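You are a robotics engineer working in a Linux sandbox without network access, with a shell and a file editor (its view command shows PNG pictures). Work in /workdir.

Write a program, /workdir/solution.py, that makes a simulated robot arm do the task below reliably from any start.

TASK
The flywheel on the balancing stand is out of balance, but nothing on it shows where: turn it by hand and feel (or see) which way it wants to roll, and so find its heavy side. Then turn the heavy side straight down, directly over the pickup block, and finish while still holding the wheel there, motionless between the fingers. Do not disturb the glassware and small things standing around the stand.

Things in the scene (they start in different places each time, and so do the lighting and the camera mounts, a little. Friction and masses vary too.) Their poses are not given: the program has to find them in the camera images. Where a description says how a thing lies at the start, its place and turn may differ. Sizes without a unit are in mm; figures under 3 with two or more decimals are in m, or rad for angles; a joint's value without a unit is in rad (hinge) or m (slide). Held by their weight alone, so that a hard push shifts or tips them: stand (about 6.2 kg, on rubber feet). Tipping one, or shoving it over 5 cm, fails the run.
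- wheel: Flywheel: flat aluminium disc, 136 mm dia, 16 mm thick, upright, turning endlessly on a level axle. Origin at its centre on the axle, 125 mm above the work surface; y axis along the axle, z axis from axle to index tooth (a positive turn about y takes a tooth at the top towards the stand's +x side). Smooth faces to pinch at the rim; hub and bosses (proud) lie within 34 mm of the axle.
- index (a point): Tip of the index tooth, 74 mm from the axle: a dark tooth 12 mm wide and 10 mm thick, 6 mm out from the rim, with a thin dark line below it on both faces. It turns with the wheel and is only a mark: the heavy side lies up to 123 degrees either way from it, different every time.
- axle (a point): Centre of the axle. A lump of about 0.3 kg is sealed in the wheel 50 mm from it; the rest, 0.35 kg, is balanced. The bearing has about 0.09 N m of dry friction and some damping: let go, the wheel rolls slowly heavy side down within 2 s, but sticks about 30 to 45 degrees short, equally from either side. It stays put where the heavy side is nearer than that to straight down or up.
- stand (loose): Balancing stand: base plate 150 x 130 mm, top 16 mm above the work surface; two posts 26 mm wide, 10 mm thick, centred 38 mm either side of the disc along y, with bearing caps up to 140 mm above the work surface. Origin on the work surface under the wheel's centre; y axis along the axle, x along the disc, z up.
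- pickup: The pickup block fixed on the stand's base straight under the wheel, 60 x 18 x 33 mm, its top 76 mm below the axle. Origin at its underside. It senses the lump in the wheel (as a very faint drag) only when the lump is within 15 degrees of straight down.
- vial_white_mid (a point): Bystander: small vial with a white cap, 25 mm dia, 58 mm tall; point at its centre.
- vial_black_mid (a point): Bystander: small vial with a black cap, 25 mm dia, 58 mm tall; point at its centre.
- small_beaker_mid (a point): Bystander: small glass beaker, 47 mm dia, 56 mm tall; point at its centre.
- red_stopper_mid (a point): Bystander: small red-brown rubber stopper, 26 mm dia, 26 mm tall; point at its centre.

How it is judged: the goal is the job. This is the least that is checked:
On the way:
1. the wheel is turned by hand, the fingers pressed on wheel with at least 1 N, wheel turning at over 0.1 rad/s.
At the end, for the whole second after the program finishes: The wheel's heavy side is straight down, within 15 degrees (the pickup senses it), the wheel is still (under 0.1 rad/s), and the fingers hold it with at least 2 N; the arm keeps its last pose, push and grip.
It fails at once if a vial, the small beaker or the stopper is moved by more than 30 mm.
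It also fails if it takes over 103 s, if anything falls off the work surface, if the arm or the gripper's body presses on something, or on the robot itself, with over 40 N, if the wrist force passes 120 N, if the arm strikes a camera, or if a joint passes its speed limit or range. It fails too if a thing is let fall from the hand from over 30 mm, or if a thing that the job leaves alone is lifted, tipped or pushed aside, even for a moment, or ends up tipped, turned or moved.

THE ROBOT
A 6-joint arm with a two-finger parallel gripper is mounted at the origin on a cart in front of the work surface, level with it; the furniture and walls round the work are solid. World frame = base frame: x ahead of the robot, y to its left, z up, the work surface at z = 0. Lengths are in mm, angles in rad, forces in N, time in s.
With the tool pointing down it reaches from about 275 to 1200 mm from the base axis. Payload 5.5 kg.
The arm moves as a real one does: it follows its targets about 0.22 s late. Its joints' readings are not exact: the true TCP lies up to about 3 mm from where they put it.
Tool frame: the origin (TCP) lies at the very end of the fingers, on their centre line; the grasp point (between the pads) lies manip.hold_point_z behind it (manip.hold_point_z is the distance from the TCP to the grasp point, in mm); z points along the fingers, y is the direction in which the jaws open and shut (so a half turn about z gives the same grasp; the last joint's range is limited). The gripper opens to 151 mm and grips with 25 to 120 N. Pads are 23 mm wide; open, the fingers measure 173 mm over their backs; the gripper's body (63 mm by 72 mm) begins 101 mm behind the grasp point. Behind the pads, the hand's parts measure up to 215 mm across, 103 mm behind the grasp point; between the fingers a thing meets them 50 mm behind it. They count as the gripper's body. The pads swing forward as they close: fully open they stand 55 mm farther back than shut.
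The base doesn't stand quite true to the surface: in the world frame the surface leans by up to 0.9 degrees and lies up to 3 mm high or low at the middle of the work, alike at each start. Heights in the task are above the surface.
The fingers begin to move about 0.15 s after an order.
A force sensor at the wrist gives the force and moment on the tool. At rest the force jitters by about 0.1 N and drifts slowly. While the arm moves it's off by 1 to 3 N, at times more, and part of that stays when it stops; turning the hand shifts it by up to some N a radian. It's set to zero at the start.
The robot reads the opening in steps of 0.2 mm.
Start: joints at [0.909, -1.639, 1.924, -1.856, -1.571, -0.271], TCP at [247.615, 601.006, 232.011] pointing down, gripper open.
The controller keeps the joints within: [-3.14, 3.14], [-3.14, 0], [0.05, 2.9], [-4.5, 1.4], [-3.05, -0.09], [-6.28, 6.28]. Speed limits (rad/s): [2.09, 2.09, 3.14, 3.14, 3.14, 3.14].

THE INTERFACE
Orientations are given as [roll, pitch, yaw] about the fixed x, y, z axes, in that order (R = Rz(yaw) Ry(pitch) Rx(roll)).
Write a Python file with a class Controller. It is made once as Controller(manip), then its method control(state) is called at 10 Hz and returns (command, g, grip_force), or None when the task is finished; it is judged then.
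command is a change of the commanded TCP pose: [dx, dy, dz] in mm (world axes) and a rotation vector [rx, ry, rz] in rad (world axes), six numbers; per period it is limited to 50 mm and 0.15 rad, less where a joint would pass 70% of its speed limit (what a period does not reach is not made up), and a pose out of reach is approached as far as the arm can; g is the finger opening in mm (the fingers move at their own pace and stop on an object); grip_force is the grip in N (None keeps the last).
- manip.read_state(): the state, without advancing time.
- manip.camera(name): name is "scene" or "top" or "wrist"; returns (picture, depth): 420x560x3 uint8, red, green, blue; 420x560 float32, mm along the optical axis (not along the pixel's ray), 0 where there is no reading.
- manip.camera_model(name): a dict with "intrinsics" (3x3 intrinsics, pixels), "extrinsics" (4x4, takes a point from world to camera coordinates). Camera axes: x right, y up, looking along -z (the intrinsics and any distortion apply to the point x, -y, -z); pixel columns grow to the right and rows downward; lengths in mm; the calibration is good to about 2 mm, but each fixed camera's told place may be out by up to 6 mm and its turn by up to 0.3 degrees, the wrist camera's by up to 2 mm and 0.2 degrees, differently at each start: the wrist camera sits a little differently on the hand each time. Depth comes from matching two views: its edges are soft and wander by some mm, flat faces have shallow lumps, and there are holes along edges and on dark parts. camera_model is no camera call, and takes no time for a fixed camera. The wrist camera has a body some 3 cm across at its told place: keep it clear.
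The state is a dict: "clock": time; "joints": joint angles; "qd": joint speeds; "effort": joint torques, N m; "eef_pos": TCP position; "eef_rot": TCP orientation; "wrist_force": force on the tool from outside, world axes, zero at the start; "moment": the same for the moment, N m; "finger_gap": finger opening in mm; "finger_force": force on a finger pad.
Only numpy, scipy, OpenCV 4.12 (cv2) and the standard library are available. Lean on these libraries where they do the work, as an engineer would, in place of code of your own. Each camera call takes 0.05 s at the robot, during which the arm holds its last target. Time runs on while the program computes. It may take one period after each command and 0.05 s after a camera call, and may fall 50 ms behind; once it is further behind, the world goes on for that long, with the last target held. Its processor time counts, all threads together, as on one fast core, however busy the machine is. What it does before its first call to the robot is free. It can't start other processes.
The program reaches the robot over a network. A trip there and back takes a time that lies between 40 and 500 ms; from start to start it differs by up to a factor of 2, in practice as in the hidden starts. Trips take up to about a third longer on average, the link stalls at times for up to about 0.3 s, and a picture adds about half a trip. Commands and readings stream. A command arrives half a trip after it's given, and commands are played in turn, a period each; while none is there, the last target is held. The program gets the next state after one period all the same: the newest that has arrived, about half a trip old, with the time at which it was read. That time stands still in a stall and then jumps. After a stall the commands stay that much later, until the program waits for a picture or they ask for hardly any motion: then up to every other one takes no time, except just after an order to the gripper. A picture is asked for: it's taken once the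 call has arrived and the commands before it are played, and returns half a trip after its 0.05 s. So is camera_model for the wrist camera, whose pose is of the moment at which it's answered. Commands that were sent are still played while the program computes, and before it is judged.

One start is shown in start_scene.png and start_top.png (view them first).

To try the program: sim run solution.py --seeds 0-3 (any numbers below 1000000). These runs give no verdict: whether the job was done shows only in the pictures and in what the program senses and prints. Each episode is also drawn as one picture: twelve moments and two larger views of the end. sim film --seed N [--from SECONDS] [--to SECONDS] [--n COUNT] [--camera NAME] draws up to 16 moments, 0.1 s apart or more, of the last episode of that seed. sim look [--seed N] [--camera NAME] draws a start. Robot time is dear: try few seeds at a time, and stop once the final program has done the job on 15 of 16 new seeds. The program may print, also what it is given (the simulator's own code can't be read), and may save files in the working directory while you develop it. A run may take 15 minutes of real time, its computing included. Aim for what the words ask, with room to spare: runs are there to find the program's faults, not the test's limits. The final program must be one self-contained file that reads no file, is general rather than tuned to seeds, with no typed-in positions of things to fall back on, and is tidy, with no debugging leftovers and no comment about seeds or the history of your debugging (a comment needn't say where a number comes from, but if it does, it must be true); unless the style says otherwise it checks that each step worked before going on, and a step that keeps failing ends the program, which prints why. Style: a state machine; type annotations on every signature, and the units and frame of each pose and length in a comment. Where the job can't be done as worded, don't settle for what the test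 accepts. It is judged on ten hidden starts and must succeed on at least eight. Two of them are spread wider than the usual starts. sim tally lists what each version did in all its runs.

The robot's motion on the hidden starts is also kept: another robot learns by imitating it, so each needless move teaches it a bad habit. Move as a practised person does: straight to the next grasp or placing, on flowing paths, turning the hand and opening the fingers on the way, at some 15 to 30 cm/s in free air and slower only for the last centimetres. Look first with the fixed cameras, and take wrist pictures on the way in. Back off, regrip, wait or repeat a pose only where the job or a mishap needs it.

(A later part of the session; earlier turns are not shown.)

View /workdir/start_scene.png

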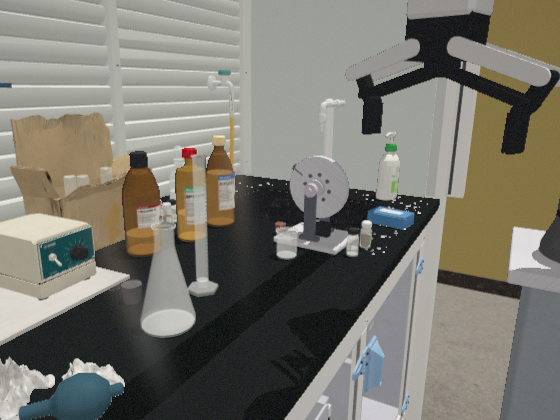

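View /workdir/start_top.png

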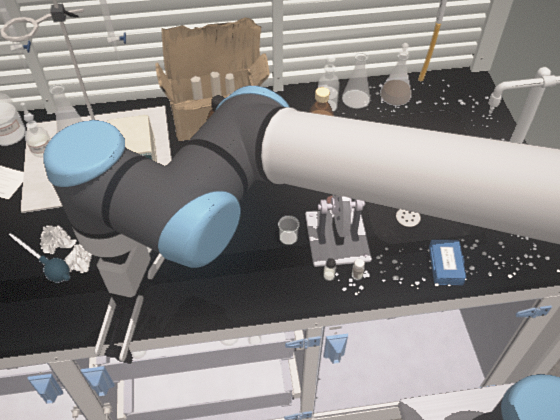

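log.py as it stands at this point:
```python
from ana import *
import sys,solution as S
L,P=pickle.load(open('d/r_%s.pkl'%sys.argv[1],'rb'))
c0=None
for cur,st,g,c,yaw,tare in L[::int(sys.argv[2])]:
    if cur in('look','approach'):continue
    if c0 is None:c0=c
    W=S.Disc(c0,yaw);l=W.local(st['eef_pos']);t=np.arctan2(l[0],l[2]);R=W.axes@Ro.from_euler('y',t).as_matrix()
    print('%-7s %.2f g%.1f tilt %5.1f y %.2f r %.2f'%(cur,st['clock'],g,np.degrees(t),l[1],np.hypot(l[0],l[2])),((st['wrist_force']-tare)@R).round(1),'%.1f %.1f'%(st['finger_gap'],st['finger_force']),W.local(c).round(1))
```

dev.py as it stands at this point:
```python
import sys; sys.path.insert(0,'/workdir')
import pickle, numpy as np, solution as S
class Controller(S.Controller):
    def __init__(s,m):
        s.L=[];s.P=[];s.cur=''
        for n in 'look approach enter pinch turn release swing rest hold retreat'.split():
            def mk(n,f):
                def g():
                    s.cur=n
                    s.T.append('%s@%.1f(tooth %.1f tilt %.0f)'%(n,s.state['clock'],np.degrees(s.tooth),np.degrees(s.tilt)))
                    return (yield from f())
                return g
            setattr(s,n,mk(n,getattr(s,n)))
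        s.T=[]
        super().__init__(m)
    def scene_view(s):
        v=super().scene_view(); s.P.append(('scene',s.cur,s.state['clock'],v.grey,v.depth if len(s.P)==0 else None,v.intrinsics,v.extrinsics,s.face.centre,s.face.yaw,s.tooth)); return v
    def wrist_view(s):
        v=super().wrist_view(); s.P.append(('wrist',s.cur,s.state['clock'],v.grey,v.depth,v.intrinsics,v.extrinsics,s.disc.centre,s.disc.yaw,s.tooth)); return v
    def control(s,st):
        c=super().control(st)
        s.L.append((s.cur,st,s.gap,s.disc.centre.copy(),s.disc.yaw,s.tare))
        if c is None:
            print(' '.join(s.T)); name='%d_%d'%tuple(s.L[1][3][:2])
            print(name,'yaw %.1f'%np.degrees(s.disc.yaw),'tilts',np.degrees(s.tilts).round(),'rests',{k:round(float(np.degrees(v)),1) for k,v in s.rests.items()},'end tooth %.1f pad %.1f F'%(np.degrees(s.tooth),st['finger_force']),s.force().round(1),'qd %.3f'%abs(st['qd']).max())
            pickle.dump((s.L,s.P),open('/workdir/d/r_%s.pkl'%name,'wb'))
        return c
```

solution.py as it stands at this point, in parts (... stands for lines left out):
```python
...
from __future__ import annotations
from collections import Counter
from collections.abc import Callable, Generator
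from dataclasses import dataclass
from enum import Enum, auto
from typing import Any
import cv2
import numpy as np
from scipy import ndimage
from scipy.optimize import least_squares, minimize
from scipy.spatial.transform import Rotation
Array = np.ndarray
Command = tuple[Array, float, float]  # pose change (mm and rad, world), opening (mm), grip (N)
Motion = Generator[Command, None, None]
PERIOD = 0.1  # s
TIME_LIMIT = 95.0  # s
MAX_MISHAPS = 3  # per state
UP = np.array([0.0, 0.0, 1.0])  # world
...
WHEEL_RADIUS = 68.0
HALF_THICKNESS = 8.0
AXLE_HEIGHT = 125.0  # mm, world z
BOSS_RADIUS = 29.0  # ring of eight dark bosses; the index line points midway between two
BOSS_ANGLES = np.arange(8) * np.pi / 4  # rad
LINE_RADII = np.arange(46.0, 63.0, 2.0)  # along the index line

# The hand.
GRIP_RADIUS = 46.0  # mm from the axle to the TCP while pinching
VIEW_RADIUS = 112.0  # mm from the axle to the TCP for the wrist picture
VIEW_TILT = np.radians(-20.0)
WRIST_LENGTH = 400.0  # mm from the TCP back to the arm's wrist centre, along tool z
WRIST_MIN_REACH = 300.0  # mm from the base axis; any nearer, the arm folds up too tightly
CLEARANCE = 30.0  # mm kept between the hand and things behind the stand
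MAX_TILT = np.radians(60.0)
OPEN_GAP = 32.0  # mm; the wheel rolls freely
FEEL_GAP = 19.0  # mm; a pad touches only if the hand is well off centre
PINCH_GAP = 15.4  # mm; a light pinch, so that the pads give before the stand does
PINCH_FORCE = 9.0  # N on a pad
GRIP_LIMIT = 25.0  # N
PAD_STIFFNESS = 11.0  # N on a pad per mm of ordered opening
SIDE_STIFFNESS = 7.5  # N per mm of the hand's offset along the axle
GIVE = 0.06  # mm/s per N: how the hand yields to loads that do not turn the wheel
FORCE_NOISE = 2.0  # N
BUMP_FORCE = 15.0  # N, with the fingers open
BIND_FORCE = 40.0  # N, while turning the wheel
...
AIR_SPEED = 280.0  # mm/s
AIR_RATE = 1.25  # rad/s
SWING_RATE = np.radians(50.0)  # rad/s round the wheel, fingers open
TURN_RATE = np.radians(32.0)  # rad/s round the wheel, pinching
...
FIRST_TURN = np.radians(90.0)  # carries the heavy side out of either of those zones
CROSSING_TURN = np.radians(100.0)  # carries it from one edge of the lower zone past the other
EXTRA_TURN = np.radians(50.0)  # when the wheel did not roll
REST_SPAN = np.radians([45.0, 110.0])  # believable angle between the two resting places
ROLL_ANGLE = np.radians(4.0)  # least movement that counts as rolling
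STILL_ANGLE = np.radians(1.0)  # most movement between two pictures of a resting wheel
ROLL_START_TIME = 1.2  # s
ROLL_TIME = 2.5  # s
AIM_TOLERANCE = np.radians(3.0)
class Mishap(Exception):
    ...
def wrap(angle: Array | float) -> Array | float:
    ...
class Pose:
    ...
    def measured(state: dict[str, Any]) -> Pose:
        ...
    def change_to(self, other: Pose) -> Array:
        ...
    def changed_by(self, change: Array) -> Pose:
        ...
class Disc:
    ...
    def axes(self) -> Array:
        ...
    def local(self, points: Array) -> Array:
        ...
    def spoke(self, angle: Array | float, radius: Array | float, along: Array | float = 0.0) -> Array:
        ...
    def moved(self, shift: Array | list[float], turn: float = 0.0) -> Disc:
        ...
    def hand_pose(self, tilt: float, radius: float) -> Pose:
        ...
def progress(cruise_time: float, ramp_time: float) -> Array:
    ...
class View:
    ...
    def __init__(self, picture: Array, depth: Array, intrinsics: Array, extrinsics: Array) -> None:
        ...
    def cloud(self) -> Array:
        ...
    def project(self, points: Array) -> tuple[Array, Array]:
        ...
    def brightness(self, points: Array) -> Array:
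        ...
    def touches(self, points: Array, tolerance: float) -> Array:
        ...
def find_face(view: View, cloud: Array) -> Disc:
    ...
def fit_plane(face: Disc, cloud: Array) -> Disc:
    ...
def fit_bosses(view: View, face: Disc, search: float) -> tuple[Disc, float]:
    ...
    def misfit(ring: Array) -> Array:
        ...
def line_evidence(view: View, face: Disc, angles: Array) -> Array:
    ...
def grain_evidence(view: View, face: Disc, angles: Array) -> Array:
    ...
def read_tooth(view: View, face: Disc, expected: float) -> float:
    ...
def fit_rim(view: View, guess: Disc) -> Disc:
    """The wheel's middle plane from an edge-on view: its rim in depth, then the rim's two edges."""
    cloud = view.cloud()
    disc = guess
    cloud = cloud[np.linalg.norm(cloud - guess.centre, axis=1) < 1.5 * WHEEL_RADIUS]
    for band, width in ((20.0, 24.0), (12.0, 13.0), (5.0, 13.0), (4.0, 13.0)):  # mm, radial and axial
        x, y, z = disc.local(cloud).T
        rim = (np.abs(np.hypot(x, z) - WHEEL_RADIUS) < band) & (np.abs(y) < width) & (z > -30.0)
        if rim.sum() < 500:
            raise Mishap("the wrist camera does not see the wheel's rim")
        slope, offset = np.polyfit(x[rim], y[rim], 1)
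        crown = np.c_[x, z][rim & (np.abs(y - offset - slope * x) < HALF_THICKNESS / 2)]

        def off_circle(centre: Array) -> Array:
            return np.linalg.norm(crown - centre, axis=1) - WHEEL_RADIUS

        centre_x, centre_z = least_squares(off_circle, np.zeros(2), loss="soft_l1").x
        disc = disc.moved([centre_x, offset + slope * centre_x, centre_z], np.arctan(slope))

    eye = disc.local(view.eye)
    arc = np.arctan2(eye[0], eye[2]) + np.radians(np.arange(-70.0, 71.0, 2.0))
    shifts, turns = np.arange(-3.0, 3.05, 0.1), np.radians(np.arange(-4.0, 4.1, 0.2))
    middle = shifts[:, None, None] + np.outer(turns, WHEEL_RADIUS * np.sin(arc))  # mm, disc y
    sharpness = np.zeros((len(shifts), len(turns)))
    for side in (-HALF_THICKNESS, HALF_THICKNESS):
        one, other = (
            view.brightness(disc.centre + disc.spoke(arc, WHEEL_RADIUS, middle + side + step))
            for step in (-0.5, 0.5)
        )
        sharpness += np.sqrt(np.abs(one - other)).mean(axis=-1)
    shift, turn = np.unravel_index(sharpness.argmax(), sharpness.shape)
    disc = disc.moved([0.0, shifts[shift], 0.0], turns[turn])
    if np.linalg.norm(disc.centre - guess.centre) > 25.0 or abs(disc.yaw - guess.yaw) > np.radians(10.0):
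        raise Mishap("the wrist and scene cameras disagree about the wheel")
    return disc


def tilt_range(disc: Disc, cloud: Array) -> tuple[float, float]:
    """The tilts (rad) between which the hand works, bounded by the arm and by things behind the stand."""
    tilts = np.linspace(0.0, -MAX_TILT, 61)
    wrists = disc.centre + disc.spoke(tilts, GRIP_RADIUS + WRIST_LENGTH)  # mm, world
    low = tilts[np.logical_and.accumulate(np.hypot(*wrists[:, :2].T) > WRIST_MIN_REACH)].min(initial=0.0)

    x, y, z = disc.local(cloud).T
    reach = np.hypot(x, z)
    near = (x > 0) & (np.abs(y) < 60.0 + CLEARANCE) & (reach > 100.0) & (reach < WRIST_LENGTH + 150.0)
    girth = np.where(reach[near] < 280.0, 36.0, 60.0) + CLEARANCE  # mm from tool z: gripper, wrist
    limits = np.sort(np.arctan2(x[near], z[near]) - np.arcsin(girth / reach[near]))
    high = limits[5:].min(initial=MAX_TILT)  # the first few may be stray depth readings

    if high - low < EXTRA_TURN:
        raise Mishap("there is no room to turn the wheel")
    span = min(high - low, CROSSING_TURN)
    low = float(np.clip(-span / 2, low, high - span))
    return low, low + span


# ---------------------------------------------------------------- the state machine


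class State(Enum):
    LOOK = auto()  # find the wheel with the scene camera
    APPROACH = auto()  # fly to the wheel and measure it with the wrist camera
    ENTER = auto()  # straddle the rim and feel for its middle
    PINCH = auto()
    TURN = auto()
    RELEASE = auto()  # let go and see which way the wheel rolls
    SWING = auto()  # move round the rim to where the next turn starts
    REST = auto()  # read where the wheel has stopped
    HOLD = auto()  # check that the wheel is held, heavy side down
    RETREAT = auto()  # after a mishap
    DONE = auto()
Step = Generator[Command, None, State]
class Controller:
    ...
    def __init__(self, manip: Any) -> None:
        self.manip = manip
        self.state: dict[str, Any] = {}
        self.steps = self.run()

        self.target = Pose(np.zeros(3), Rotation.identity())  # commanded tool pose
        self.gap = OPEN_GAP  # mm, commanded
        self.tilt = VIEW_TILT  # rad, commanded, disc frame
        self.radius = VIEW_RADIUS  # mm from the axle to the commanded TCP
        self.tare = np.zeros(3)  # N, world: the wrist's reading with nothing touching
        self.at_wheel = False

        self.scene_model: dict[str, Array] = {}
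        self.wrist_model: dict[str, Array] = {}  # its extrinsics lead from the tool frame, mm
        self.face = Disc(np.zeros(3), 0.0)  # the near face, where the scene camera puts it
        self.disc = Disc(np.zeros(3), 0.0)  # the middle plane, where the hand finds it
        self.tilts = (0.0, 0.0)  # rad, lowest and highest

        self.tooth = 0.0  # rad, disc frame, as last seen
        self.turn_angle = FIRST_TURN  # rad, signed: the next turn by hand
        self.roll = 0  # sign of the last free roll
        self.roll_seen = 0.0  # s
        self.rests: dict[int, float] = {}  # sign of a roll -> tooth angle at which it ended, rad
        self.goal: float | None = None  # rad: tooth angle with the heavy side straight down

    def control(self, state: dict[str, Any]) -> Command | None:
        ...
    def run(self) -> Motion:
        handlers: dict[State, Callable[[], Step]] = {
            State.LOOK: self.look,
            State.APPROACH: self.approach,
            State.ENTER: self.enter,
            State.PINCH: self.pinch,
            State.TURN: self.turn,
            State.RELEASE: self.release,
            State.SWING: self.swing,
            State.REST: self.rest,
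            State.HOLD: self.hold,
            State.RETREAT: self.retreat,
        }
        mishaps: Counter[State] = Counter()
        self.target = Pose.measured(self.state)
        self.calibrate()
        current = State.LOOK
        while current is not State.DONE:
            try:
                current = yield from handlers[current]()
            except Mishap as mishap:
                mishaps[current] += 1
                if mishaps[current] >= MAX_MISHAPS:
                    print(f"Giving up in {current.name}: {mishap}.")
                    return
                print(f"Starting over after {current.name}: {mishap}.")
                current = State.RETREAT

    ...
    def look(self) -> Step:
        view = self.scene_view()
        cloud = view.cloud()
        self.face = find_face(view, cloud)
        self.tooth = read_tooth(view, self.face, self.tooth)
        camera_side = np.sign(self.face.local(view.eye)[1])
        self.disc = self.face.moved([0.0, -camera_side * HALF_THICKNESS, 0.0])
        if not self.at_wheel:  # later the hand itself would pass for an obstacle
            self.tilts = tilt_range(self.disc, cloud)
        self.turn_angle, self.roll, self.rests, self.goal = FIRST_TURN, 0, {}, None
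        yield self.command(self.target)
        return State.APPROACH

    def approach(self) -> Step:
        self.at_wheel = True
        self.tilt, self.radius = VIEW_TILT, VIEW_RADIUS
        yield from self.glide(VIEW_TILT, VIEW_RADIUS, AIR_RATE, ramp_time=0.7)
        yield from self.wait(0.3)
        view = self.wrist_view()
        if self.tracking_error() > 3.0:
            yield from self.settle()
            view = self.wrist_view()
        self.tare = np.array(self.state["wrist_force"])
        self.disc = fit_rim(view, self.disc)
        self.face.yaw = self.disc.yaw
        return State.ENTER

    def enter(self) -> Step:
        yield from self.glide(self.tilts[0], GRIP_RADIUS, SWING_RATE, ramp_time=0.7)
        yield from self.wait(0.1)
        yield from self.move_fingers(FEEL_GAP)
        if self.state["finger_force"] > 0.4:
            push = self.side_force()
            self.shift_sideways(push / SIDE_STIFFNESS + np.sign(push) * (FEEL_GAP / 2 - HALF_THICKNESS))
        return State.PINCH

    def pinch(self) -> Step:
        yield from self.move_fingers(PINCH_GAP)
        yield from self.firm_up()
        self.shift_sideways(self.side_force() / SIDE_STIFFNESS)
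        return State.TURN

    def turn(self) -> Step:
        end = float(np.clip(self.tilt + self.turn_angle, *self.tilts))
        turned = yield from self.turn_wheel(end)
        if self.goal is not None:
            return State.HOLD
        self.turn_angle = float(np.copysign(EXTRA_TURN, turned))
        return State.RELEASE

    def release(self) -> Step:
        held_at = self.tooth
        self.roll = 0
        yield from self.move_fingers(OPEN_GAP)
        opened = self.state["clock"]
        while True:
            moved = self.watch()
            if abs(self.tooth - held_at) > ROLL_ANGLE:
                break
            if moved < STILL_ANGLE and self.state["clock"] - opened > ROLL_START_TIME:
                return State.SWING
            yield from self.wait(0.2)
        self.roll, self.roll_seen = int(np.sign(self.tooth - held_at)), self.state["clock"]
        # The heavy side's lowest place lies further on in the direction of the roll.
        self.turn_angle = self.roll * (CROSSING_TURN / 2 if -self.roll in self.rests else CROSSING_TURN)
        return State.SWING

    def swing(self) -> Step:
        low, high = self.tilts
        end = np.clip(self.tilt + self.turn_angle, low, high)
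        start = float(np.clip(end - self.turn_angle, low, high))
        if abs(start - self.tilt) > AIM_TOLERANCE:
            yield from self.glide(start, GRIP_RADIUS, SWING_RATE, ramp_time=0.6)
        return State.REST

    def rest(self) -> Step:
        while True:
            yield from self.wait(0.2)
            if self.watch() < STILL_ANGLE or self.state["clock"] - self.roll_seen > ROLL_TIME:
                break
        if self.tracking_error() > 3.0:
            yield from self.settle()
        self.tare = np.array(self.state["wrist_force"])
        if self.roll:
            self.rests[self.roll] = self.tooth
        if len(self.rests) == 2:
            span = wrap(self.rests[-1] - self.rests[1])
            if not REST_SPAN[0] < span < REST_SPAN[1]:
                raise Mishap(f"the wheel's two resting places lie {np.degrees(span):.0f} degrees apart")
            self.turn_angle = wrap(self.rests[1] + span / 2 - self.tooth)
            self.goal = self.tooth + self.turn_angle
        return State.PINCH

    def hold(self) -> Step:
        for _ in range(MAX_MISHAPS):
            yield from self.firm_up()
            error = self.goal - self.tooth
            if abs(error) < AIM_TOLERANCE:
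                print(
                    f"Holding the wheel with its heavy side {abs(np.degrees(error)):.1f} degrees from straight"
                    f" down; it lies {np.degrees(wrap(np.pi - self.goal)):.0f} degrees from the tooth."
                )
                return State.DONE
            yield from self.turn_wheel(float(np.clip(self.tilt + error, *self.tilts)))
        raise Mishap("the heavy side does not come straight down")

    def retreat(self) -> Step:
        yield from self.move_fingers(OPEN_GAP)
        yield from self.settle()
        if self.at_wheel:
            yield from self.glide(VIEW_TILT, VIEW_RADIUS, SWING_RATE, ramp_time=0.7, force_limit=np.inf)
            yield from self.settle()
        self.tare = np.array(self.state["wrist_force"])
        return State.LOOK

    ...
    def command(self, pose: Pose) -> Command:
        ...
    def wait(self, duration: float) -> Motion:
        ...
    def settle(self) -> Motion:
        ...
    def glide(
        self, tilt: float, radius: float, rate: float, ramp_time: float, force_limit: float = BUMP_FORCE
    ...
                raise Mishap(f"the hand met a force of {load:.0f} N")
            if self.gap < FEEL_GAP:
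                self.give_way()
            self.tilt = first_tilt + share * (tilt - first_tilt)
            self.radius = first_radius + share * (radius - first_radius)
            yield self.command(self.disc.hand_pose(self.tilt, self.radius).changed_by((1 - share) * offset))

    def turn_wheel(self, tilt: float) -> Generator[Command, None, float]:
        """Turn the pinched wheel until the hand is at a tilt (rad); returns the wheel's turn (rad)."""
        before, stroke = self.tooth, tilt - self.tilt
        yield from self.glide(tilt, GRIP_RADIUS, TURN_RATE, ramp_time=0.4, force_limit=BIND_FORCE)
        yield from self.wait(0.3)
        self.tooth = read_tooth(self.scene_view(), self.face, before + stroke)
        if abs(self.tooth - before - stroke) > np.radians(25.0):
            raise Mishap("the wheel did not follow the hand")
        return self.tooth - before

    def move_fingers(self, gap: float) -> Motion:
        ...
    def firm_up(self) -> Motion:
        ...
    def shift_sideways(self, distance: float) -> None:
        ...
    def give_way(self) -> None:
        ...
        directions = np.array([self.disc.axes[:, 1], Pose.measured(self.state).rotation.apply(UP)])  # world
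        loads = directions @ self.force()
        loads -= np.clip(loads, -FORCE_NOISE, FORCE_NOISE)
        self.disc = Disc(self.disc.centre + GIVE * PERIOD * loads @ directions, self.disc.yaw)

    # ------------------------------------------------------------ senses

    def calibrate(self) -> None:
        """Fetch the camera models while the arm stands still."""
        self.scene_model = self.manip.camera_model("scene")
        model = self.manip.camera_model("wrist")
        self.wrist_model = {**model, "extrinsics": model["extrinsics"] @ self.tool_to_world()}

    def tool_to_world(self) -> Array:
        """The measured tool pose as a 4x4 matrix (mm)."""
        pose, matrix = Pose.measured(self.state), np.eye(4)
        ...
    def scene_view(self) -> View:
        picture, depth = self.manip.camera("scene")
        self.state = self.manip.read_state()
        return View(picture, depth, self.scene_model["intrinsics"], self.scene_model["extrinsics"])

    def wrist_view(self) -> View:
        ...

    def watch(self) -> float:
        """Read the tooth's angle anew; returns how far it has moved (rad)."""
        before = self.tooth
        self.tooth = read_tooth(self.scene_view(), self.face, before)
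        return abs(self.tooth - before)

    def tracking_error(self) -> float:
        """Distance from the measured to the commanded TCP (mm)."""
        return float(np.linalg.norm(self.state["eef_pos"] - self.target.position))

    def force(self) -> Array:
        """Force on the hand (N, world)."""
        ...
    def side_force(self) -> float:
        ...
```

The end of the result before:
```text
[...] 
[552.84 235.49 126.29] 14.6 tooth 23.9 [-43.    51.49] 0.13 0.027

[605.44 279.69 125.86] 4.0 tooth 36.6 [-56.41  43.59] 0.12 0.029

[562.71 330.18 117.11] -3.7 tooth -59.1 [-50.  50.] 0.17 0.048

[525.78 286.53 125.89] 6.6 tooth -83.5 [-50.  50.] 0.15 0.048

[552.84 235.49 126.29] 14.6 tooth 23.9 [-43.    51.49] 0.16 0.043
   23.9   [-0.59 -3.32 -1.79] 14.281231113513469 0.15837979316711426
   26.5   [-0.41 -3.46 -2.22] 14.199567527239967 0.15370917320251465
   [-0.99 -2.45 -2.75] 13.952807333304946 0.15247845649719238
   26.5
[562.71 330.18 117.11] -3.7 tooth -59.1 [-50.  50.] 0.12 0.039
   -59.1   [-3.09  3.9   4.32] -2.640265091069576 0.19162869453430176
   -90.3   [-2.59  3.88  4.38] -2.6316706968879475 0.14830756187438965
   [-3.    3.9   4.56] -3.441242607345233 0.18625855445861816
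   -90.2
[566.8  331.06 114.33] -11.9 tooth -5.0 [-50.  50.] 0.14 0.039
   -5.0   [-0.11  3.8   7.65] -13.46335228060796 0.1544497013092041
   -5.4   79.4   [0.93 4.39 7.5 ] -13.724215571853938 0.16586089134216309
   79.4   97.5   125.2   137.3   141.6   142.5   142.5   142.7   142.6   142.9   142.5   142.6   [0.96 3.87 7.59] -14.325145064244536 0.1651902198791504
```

```bash
cd /workdir; python3 - <<'E'
s=open('solution.py').read()
def rep(a,b):
    global s
    assert s.count(a)==1,a
    s=s.replace(a,b)
rep('''VIEW_RADIUS = 112.0  # mm from the axle to the TCP for the wrist picture
VIEW_TILT = np.radians(-20.0)
''','''VIEW_RADIUS = 112.0  # mm from the axle up to the TCP for the wrist picture
''')
rep("self.tilt = VIEW_TILT  #","self.tilt = 0.0  #")
rep('''        self.at_wheel = False

        self.scene_model: dict[str, Array] = {}
''','''        self.at_wheel = False
        self.centred = False  # whether the hand has felt for the wheel's middle plane

''')
rep('''        self.calibrate()
''','')
rep('''        self.roll_seen = 0.0  # s
''','''        self.roll_seen = np.inf  # s: when the wheel was seen to roll after being let go
''')
rep("    ENTER = auto()  # straddle the rim and feel for its middle\n    PINCH = auto()\n    TURN = auto()\n    RELEASE = auto()  # let go and see which way the wheel rolls\n    SWING = auto()  # move round the rim to where the next turn starts\n    REST = auto()  # read where the wheel has stopped\n",
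"    SWING = auto()  # straddle the rim where the next turn starts\n    REST = auto()  # read where the wheel has stopped\n    PINCH = auto()\n    TURN = auto()\n    RELEASE = auto()  # let go and see which way the wheel rolls\n")
rep('''            State.ENTER: self.enter,
            State.PINCH: self.pinch,
            State.TURN: self.turn,
            State.RELEASE: self.release,
            State.SWING: self.swing,
            State.REST: self.rest,
''','''            State.SWING: self.swing,
            State.REST: self.rest,
            State.PINCH: self.pinch,
            State.TURN: self.turn,
            State.RELEASE: self.release,
''')
a=s.index("        if not self.at_wheel:  # later");b=s.index("    def hold(self)")
s=s[:a]+'''        if not self.at_wheel:
            self.tilts = tilt_range(self.disc, cloud)  # later the hand would pass for an obstacle
            self.calibrate_wrist()
        self.turn_angle, self.rests, self.goal, self.roll_seen = FIRST_TURN, {}, None, np.inf
        yield self.command(self.target)
        return State.APPROACH

    def approach(self) -> Step:
        self.at_wheel, self.centred = True, False
        self.tilt, self.radius = 0.0, VIEW_RADIUS
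        yield from self.glide(0.0, VIEW_RADIUS, AIR_RATE, ramp_time=0.7)
        first_seen = self.tooth
        self.watch()
        self.note_roll(self.tooth - first_seen)  # the wheel may have rolled in by itself meanwhile
        yield self.command(self.target)
        view = self.wrist_view()
        if self.tracking_error() > 3.0:
            yield from self.settle()
            view = self.wrist_view()
        self.tare = np.array(self.state["wrist_force"])
        self.disc = fit_rim(view, self.disc)
        self.face.yaw = self.disc.yaw
        return State.SWING

    def swing(self) -> Step:
        end = np.clip(self.tilt + self.turn_angle, *self.tilts)
        start = float(np.clip(end - self.turn_angle, *self.tilts))
        if abs(start - self.tilt) > AIM_TOLERANCE or self.radius > GRIP_RADIUS + 1.0:
            yield from self.glide(start, GRIP_RADIUS, SWING_RATE, ramp_time=0.6)
        return State.REST

    def rest(self) -> Step:
        while True:
            yield from self.wait(0.2)
            if self.watch() < STILL_ANGLE or self.state["clock"] - self.roll_seen > ROLL_TIME:
                break
        if self.tracking_error() > 3.0:
            yield from self.settle()
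        self.tare = np.array(self.state["wrist_force"])
        if self.roll:
            self.rests[self.roll] = self.tooth
        if len(self.rests) == 2:
            span = wrap(self.rests[-1] - self.rests[1])
            if not REST_SPAN[0] < span < REST_SPAN[1]:
                raise Mishap(f"the wheel's two resting places lie {np.degrees(span):.0f} degrees apart")
            self.turn_angle = wrap(self.rests[1] + span / 2 - self.tooth)
            self.goal = self.tooth + self.turn_angle
        return State.PINCH

    def pinch(self) -> Step:
        if not self.centred:
            yield from self.move_fingers(FEEL_GAP)
            if self.state["finger_force"] > 0.4:
                push = self.side_force()
                self.shift_sideways(push / SIDE_STIFFNESS + np.sign(push) * (FEEL_GAP / 2 - HALF_THICKNESS))
                yield from self.glide(self.tilt, GRIP_RADIUS, TURN_RATE, ramp_time=0.1, force_limit=BIND_FORCE)
            self.centred = True
        yield from self.move_fingers(PINCH_GAP)
        yield from self.firm_up()
        self.shift_sideways(self.side_force() / SIDE_STIFFNESS)
        yield self.command(self.disc.hand_pose(self.tilt, self.radius))
        return State.TURN

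    def turn(self) -> Step:
        yield from self.turn_wheel(self.turn_angle)
        return State.RELEASE if self.goal is None else State.HOLD

    def release(self) -> Step:
        held_at = self.tooth
        self.turn_angle = float(np.copysign(EXTRA_TURN, self.turn_angle))  # in case it stays put
        yield from self.move_fingers(OPEN_GAP)
        opened = self.state["clock"]
        while True:
            still = self.watch() < STILL_ANGLE
            self.note_roll(self.tooth - held_at)
            if self.roll or (still and self.state["clock"] - opened > ROLL_START_TIME):
                self.roll_seen = self.state["clock"]
                return State.SWING
            yield from self.wait(0.2)

'''+s[b:]
rep("yield from self.turn_wheel(float(np.clip(self.tilt + error, *self.tilts)))","yield from self.turn_wheel(error)")
rep("self.glide(VIEW_TILT, VIEW_RADIUS, SWING","self.glide(0.0, VIEW_RADIUS, SWING")
rep('''    def turn_wheel(self, tilt: float) -> Generator[Command, None, float]:
        """Turn the pinched wheel until the hand is at a tilt (rad); returns the wheel's turn (rad)."""
        before, stroke = self.tooth, tilt - self.tilt
''','''    def turn_wheel(self, angle: float) -> Motion:
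        """Turn the pinched wheel by an angle (rad), or as far as the hand may tilt."""
        tilt = float(np.clip(self.tilt + angle, *self.tilts))
        expected = self.tooth + tilt - self.tilt
''')
rep('''self.face, before + stroke)
        if abs(self.tooth - before - stroke) > np.radians(25.0):
            raise Mishap("the wheel did not follow the hand")
        return self.tooth - before
''','''self.face, expected)
        if abs(self.tooth - expected) > np.radians(25.0):
            raise Mishap("the wheel did not follow the hand")
''')
rep('''    def calibrate(self) -> None:
        """Fetch the camera models while the arm stands still."""
        self.scene_model = self.manip.camera_model("scene")
''','''    def calibrate_wrist(self) -> None:
        """Learn how the wrist camera sits on the hand, while the arm stands still."""
''')
rep('''        return View(picture, depth, self.scene_model["intrinsics"], self.scene_model["extrinsics"])''','''        model = self.manip.camera_model("scene")
        return View(picture, depth, model["intrinsics"], model["extrinsics"])''')
rep('''    def tracking_error(''','''    def note_roll(self, angle: float) -> None:
        """Take note of how far (rad) the free wheel has moved; if it rolled, the next turn goes on that way."""
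        self.roll = int(np.sign(angle)) if abs(angle) > ROLL_ANGLE else 0
        if self.roll:
            self.turn_angle = self.roll * (CROSSING_TURN / 2 if -self.roll in self.rests else CROSSING_TURN)

    def tracking_error(''')
rep("np.arange(-3.0, 3.05, 0.1), np.radians(np.arange(-4.0, 4.1, 0.2))","np.arange(-3.0, 3.1, 0.2), np.radians(np.arange(-3.6, 3.7, 0.3))")
open('solution.py','w').write(s)
E
sed -i 's/approach enter/approach/' dev.py; sim run dev.py --seeds 1-3
```

```text
seed 1: ran (16.47 s, 0.06 s of it while the program computed)
  peaks (forces smoothed over 0.04 s; joint_speed as a share of its limit): {'wrist_N': 22.44, 'joint_speed': 0.51}
  printed:
    Holding the wheel with its heavy side 1.5 degrees from straight down; it lies -53 degrees from the tooth.
    look@0.0(tooth 0.0 tilt 0) approach@0.4(tooth -59.1 tilt 0) swing@3.3(tooth -90.2 tilt 0) rest@5.0(tooth -90.2 tilt 50) pinch@5.4(tooth -90.2 tilt 50) turn@6.3(tooth -90.2 tilt 50) release@10.4(tooth -188.6 tilt -50) swing@11.0(tooth -176.2 tilt -50) rest@11.0(tooth -176.2 tilt -50) pinch@12.2(tooth -162.9 tilt -50) turn@12.8(tooth -162.9 tilt -50) hold@15.0(tooth -128.0 tilt -14)
    562_322 yaw -3.1 tilts [-50.  50.] rests {-1: -90.2, 1: -162.9} end tooth -128.0 pad 7.2 F [  3.8   3.3 -11.6] qd 0.007
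seed 2: ran (24.05 s, 0.07 s of it while the program computed)
  peaks (forces smoothed over 0.04 s; joint_speed as a share of its limit): {'wrist_N': 21.9, 'joint_speed': 0.48}
  printed:
    Holding the wheel with its heavy side 0.8 degrees from straight down; it lies 3 degrees from the tooth.
    look@0.0(tooth 0.0 tilt 0) approach@0.4(tooth -5.0 tilt 0) swing@3.2(tooth -5.0 tilt 0) rest@4.7(tooth -5.0 tilt -40) pinch@5.1(tooth -5.0 tilt -40) turn@6.0(tooth -5.0 tilt -40) release@9.8(tooth 83.0 tilt 50) swing@10.3(tooth 103.3 tilt 50) rest@12.9(tooth 103.3 tilt -50) pinch@13.3(tooth 143.6 tilt -50) turn@13.9(tooth 143.6 tilt -50) release@18.1(tooth 241.6 tilt 50) swing@18.7(tooth 226.3 tilt 50) rest@18.7(tooth 226.3 tilt 50) pinch@20.0(tooth 209.9 tilt 50) turn@20.6(tooth 209.9 tilt 50) hold@22.6(tooth 177.5 tilt 17)
    565_323 yaw -13.7 tilts [-50.  50.] rests {1: 143.6, -1: 209.9} end tooth 177.5 pad 7.7 F [-0.1  2.5 -5.2] qd 0.006
seed 3: ran (22.16 s, 0.07 s of it while the program computed)
  peaks (forces smoothed over 0.04 s; joint_speed as a share of its limit): {'wrist_N': 16.47, 'joint_speed': 0.54}
  printed:
    Holding the wheel with its heavy side 0.1 degrees from straight down; it lies 117 degrees from the tooth.
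    look@0.0(tooth 0.0 tilt 0) approach@0.4(tooth 23.9 tilt 0) swing@3.5(tooth 26.3 tilt 0) rest@4.9(tooth 26.3 tilt -39) pinch@5.3(tooth 26.5 tilt -39) turn@6.2(tooth 26.5 tilt -39) release@10.1(tooth 116.3 tilt 51) swing@10.7(tooth 110.5 tilt 51) rest@10.7(tooth 110.5 tilt 51) pinch@11.9(tooth 102.2 tilt 51) turn@12.5(tooth 102.2 tilt 51) release@16.4(tooth 8.6 tilt -43) swing@17.0(tooth 16.3 tilt -43) rest@17.0(tooth 16.3 tilt -43) pinch@17.8(tooth 24.5 tilt -43) turn@18.4(tooth 24.5 tilt -43) hold@20.6(tooth 63.5 tilt -4)
    554_227 yaw 14.3 tilts [-43.  51.] rests {-1: 102.2, 1: 24.5} end tooth 63.5 pad 7.6 F [ 0.7  2.1 -4.9] qd 0.008
seed 1 drawn, picture: /workdir/pics/film_13_1.png
seed 2 drawn, picture: /workdir/pics/film_13_2.png
seed 3 drawn, picture: /workdir/pics/film_13_3.png
3 run
```

```bash
cd /workdir; python3 log.py 565_323 2
```

View /workdir/pics/film_13_2.png

```text
swing   3.27 g32.0 tilt  -0.6 y -3.58 r 103.70 [-0.1  0.  -0.1] 32.1 0.0 [0. 0. 0.]
swing   3.48 g32.0 tilt  -0.7 y -3.61 r 103.55 [0.2 0.  0.2] 32.1 0.0 [0. 0. 0.]
swing   3.67 g32.0 tilt  -2.0 y -3.51 r 101.51 [ 0.8 -0.6  0.5] 32.1 0.0 [0. 0. 0.]
swing   3.88 g32.0 tilt  -6.4 y -2.89 r 94.62 [0.5 0.4 1.2] 32.1 0.0 [0. 0. 0.]
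swing   4.08 g32.0 tilt -13.8 y -1.87 r 82.92 [ 0.8 -0.1 -0.3] 32.1 0.0 [0. 0. 0.]
swing   4.28 g32.0 tilt -22.2 y -0.70 r 69.61 [0.1 0.4 0.7] 32.1 0.0 [0. 0. 0.]
swing   4.47 g32.0 tilt -30.3 y 0.29 r 57.15 [-1.2  0.5  1. ] 32.1 0.0 [0. 0. 0.]
rest    4.67 g32.0 tilt -36.7 y 0.37 r 49.32 [-0.6  0.1  0.3] 32.1 0.0 [0. 0. 0.]
pinch   4.88 g19.0 tilt -39.5 y 0.13 r 46.65 [ 0.1 -0.1 -0.2] 32.1 0.0 [0. 0. 0.]
pinch   5.27 g19.0 tilt -40.0 y 0.01 r 46.02 [0.3 0.  0. ] 32.1 0.0 [0. 0. 0.]
pinch   5.47 g15.4 tilt -40.0 y 0.01 r 46.01 [0.3 0.1 0.2] 19.0 0.0 [0. 0. 0.]
pinch   5.67 g15.4 tilt -40.0 y 0.00 r 46.00 [ 0.3 -0.   0.1] 19.0 0.0 [0. 0. 0.]
pinch   5.87 g15.4 tilt -39.9 y -0.54 r 46.02 [-0.2 -8.9 10.6] 15.7 8.4 [ 0.  -1.2  0. ]
turn    6.07 g15.4 tilt -39.8 y -0.62 r 46.01 [-0.1 -7.9  9.8] 15.7 8.2 [-0.1 -1.3  0.1]
turn    6.27 g15.4 tilt -39.9 y -0.99 r 46.03 [-0.8 -1.5  4.4] 15.6 7.8 [-0.1 -1.3  0.1]
turn    6.47 g15.4 tilt -38.1 y -0.98 r 45.92 [-1.3 -1.8 12.2] 15.6 8.7 [-0.1 -1.3  0.2]
turn    6.67 g15.4 tilt -32.9 y -0.78 r 45.54 [-2.7 -6.8 18.3] 15.6 9.4 [-0.3 -1.3  0.3]
turn    6.87 g15.4 tilt -26.7 y -0.74 r 45.45 [-1.9 -6.3 17.8] 15.6 9.2 [-0.3 -1.4  0.5]
turn    7.07 g15.4 tilt -20.7 y -0.85 r 45.58 [-0.9 -3.2  9.2] 15.6 8.1 [-0.4 -1.4  0.6]
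turn    7.27 g15.4 tilt -14.9 y -1.01 r 45.61 [ 1.6 -0.5  1.7] 15.6 7.3 [-0.4 -1.4  0.6]
turn    7.47 g15.4 tilt  -9.0 y -1.09 r 45.67 [ 1.8  1.5 -1.6] 15.6 7.3 [-0.4 -1.4  0.6]
turn    7.67 g15.4 tilt  -3.1 y -1.15 r 45.71 [ 2.5  2.6 -2.9] 15.6 7.4 [-0.4 -1.4  0.6]
turn    7.87 g15.4 tilt   3.0 y -1.17 r 45.71 [ 1.5  2.5 -3.3] 15.6 7.5 [-0.4 -1.4  0.6]
turn    8.07 g15.4 tilt   9.1 y -1.19 r 45.74 [ 1.9  3.3 -3. ] 15.6 7.8 [-0.4 -1.4  0.6]
turn    8.27 g15.4 tilt  15.3 y -1.21 r 45.73 [ 2.6  3.  -3.7] 15.6 8.0 [-0.4 -1.4  0.6]
turn    8.46 g15.4 tilt  21.2 y -1.22 r 45.73 [ 4.   2.8 -3. ] 15.6 8.3 [-0.4 -1.4  0.6]
turn    8.67 g15.4 tilt  27.6 y -1.23 r 45.72 [ 3.6  3.1 -2.6] 15.6 8.6 [-0.4 -1.3  0.5]
turn    8.87 g15.4 tilt  33.9 y -1.25 r 45.71 [ 3.3  2.4 -1.9] 15.6 8.9 [-0.4 -1.3  0.5]
turn    9.07 g15.4 tilt  40.1 y -1.26 r 45.69 [ 3.9  1.9 -1.1] 15.6 9.2 [-0.4 -1.3  0.5]
turn    9.26 g15.4 tilt  45.5 y -1.29 r 45.68 [ 4.5  2.5 -0.3] 15.6 9.6 [-0.4 -1.3  0.5]
turn    9.47 g15.4 tilt  48.8 y -1.30 r 45.78 [ 4.1  2.2 -0.9] 15.6 9.6 [-0.4 -1.3  0.5]
release 9.85 g32.0 tilt  49.5 y -1.29 r 45.84 [ 4.1  1.6 -3.2] 15.6 9.4 [-0.4 -1.3  0.5]
release 10.05 g32.0 tilt  49.3 y -1.32 r 45.90 [-0.3  0.   0.5] 23.2 0.0 [-0.4 -1.3  0.5]
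swing   10.43 g32.0 tilt  49.2 y -1.33 r 46.04 [-0.   0.1  0.3] 32.1 0.0 [-0.4 -1.3  0.5]
swing   10.63 g32.0 tilt  49.1 y -1.34 r 45.98 [ 0.5  0.  -0. ] 32.1 0.0 [-0.4 -1.3  0.5]
swing   10.83 g32.0 tilt  47.8 y -1.44 r 45.74 [ 0.8 -0.5  0.3] 32.1 0.0 [-0.4 -1.3  0.5]
swing   11.03 g32.0 tilt  42.9 y -1.48 r 45.51 [0.7 0.1 0.4] 32.1 0.0 [-0.4 -1.3  0.5]
swing   11.22 g32.0 tilt  34.9 y -1.45 r 45.30 [ 0.4 -0.2  1. ] 32.1 0.0 [-0.4 -1.3  0.5]
swing   11.43 g32.0 tilt  24.8 y -1.36 r 45.20 [0.5 0.7 1. ] 32.1 0.0 [-0.4 -1.3  0.5]
swing   11.63 g32.0 tilt  15.0 y -1.27 r 45.09 [0.2 0.3 0.1] 32.1 0.0 [-0.4 -1.3  0.5]
swing   11.83 g32.0 tilt   5.2 y -1.15 r 44.87 [ 0.5 -0.5  0.9] 32.1 0.0 [-0.4 -1.3  0.5]
swing   12.03 g32.0 tilt  -4.2 y -0.99 r 44.55 [0.2 0.  0.3] 32.1 0.0 [-0.4 -1.3  0.5]
swing   12.23 g32.0 tilt -14.4 y -0.70 r 44.04 [ 1.6 -0.4  0.3] 32.1 0.0 [-0.4 -1.3  0.5]
swing   12.43 g32.0 tilt -24.2 y -0.24 r 43.37 [0.3 0.3 0.5] 32.1 0.0 [-0.4 -1.3  0.5]
swing   12.63 g32.0 tilt -34.0 y 0.37 r 42.71 [ 0.3 -0.5  0.7] 32.1 0.0 [-0.4 -1.3  0.5]
swing   12.83 g32.0 tilt -43.0 y 0.32 r 43.38 [-0.3  0.8  0.4] 32.1 0.0 [-0.4 -1.3  0.5]
rest    13.03 g32.0 tilt -48.4 y -0.64 r 45.22 [-0.6  0.1  0. ] 32.1 0.0 [-0.4 -1.3  0.5]
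pinch   13.42 g15.4 tilt -49.8 y -1.29 r 46.58 [ 0.  -0.3  0. ] 32.1 0.0 [-0.4 -1.3  0.5]
pinch   13.62 g15.4 tilt -49.8 y -1.32 r 46.65 [ 0.1 -0.2  0.1] 24.4 0.0 [-0.4 -1.3  0.5]
pinch   13.82 g15.4 tilt -49.7 y -1.16 r 46.73 [0.  1.1 2.1] 15.6 7.7 [-0.4 -1.2  0.5]
turn    14.02 g15.4 tilt -49.7 y -1.15 r 46.75 [-0.  1.  2.] 15.6 7.7 [-0.4 -1.2  0.5]
turn    14.22 g15.4 tilt -49.7 y -1.14 r 46.68 [-0.4  0.6  2.5] 15.6 7.7 [-0.4 -1.2  0.5]
turn    14.41 g15.4 tilt -48.1 y -0.99 r 46.47 [-0.4 -3.4 15.2] 15.6 9.3 [-0.5 -1.2  0.6]
turn    14.62 g15.4 tilt -42.9 y -0.67 r 45.75 [-1.  -8.2 19.8] 15.6 9.8 [-0.6 -1.3  0.8]
turn    14.82 g15.4 tilt -36.7 y -0.59 r 45.48 [-2.  -9.7 19.6] 15.6 9.7 [-0.8 -1.3  0.9]
turn    15.02 g15.4 tilt -30.6 y -0.72 r 45.63 [-0.7 -6.7 10.7] 15.6 8.4 [-0.9 -1.4  1. ]
turn    15.21 g15.4 tilt -25.1 y -0.91 r 45.75 [ 0.4 -1.2  1. ] 15.6 7.3 [-0.9 -1.4  1.1]
turn    15.42 g15.4 tilt -19.3 y -1.06 r 45.75 [ 0.4  0.6 -2.4] 15.6 7.0 [-0.9 -1.4  1.1]
turn    15.62 g15.4 tilt -13.5 y -1.16 r 45.82 [-0.   1.4 -3.6] 15.6 7.1 [-0.9 -1.4  1. ]
turn    15.82 g15.4 tilt  -7.5 y -1.19 r 45.86 [-0.4  2.9 -3.9] 15.6 7.2 [-0.9 -1.4  1. ]
turn    16.02 g15.4 tilt  -1.4 y -1.22 r 45.87 [-0.   2.5 -4. ] 15.6 7.5 [-0.9 -1.4  1. ]
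turn    16.22 g15.4 tilt   4.7 y -1.22 r 45.87 [-0.6  2.7 -3.7] 15.6 7.8 [-0.9 -1.4  1. ]
turn    16.42 g15.4 tilt  10.9 y -1.22 r 45.87 [-0.4  2.7 -2.8] 15.6 8.1 [-0.9 -1.4  1. ]
turn    16.61 g15.4 tilt  16.8 y -1.22 r 45.86 [-0.8  2.7 -2.4] 15.6 8.4 [-0.9 -1.4  1. ]
turn    16.79 g15.4 tilt  22.5 y -1.22 r 45.85 [-0.9  2.  -2. ] 15.6 8.7 [-0.9 -1.4  0.9]
turn    17.02 g15.4 tilt  29.5 y -1.26 r 45.82 [0.3 2.9 0.6] 15.6 9.2 [-0.9 -1.4  0.9]
turn    17.22 g15.4 tilt  33.7 y -1.25 r 45.85 [-1.2  2.2 -2.3] 15.6 9.2 [-0.9 -1.4  0.9]
turn    17.42 g15.4 tilt  39.3 y -1.24 r 45.80 [-1.3  1.9  0.3] 15.6 9.6 [-0.9 -1.4  0.9]
turn    17.62 g15.4 tilt  44.9 y -1.28 r 45.77 [-1.5  1.7  2.6] 15.6 10.0 [-0.9 -1.4  0.9]
release 17.82 g32.0 tilt  47.7 y -1.29 r 45.86 [-1.3  1.7  1.4] 15.6 10.1 [-0.9 -1.4  0.9]
release 18.28 g32.0 tilt  48.3 y -1.29 r 45.89 [-1.   1.3 -0.8] 15.6 9.9 [-0.9 -1.4  0.9]
rest    18.48 g32.0 tilt  48.4 y -1.36 r 45.97 [-0.1 -0.   0.2] 31.9 0.0 [-0.9 -1.4  0.9]
rest    18.87 g32.0 tilt  48.4 y -1.36 r 45.97 [-0.2  0.   0.2] 32.1 0.0 [-0.9 -1.4  0.9]
rest    19.39 g32.0 tilt  48.4 y -1.35 r 45.98 [-0.2 -0.   0.2] 32.1 0.0 [-0.9 -1.4  0.9]
pinch   19.78 g15.4 tilt  48.4 y -1.36 r 45.97 [-0.   0.1 -0.1] 32.1 0.0 [-0.9 -1.4  0.9]
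pinch   20.18 g15.4 tilt  48.4 y -1.36 r 45.97 [ 0.   0.  -0.1] 32.1 0.0 [-0.9 -1.4  0.9]
pinch   20.38 g15.4 tilt  48.4 y -1.19 r 46.08 [0.  1.7 0.6] 15.7 8.9 [-0.9 -1.4  0.9]
turn    20.57 g15.4 tilt  48.4 y -1.20 r 46.09 [-0.1  1.8  1.1] 15.7 9.0 [-0.9 -1.1  0.9]
turn    20.77 g15.4 tilt  48.4 y -1.11 r 46.05 [-0.3  1.4  1. ] 15.7 9.0 [-0.9 -1.1  0.9]
turn    20.98 g15.4 tilt  47.9 y -1.10 r 46.01 [0.1 1.1 2.9] 15.7 9.2 [-0.9 -1.1  0.9]
turn    21.18 g15.4 tilt  44.9 y -1.11 r 45.92 [-0.6  1.1  2. ] 15.7 9.0 [-0.9 -1.1  1. ]
turn    21.38 g15.4 tilt  39.5 y -1.08 r 45.95 [-0.5  1.4  1.2] 15.7 8.7 [-0.9 -1.1  1. ]
turn    21.57 g15.4 tilt  33.6 y -1.05 r 45.98 [-0.5  0.7 -0.1] 15.7 8.5 [-0.9 -1.1  1. ]
turn    21.77 g15.4 tilt  27.6 y -1.04 r 45.99 [-0.4  1.  -0.3] 15.7 8.3 [-0.9 -1.1  1. ]
turn    21.98 g15.4 tilt  21.7 y -1.02 r 46.04 [-0.   0.9 -1.9] 15.6 8.0 [-0.9 -1.1  1. ]
turn    22.18 g15.4 tilt  17.2 y -1.04 r 46.13 [ 0.3  1.8 -4.7] 15.6 7.7 [-0.9 -1.1  1. ]
hold    22.38 g15.4 tilt  15.6 y -1.03 r 46.25 [ 1.1  2.3 -5.3] 15.6 7.7 [-0.9 -1.1  1. ]
```

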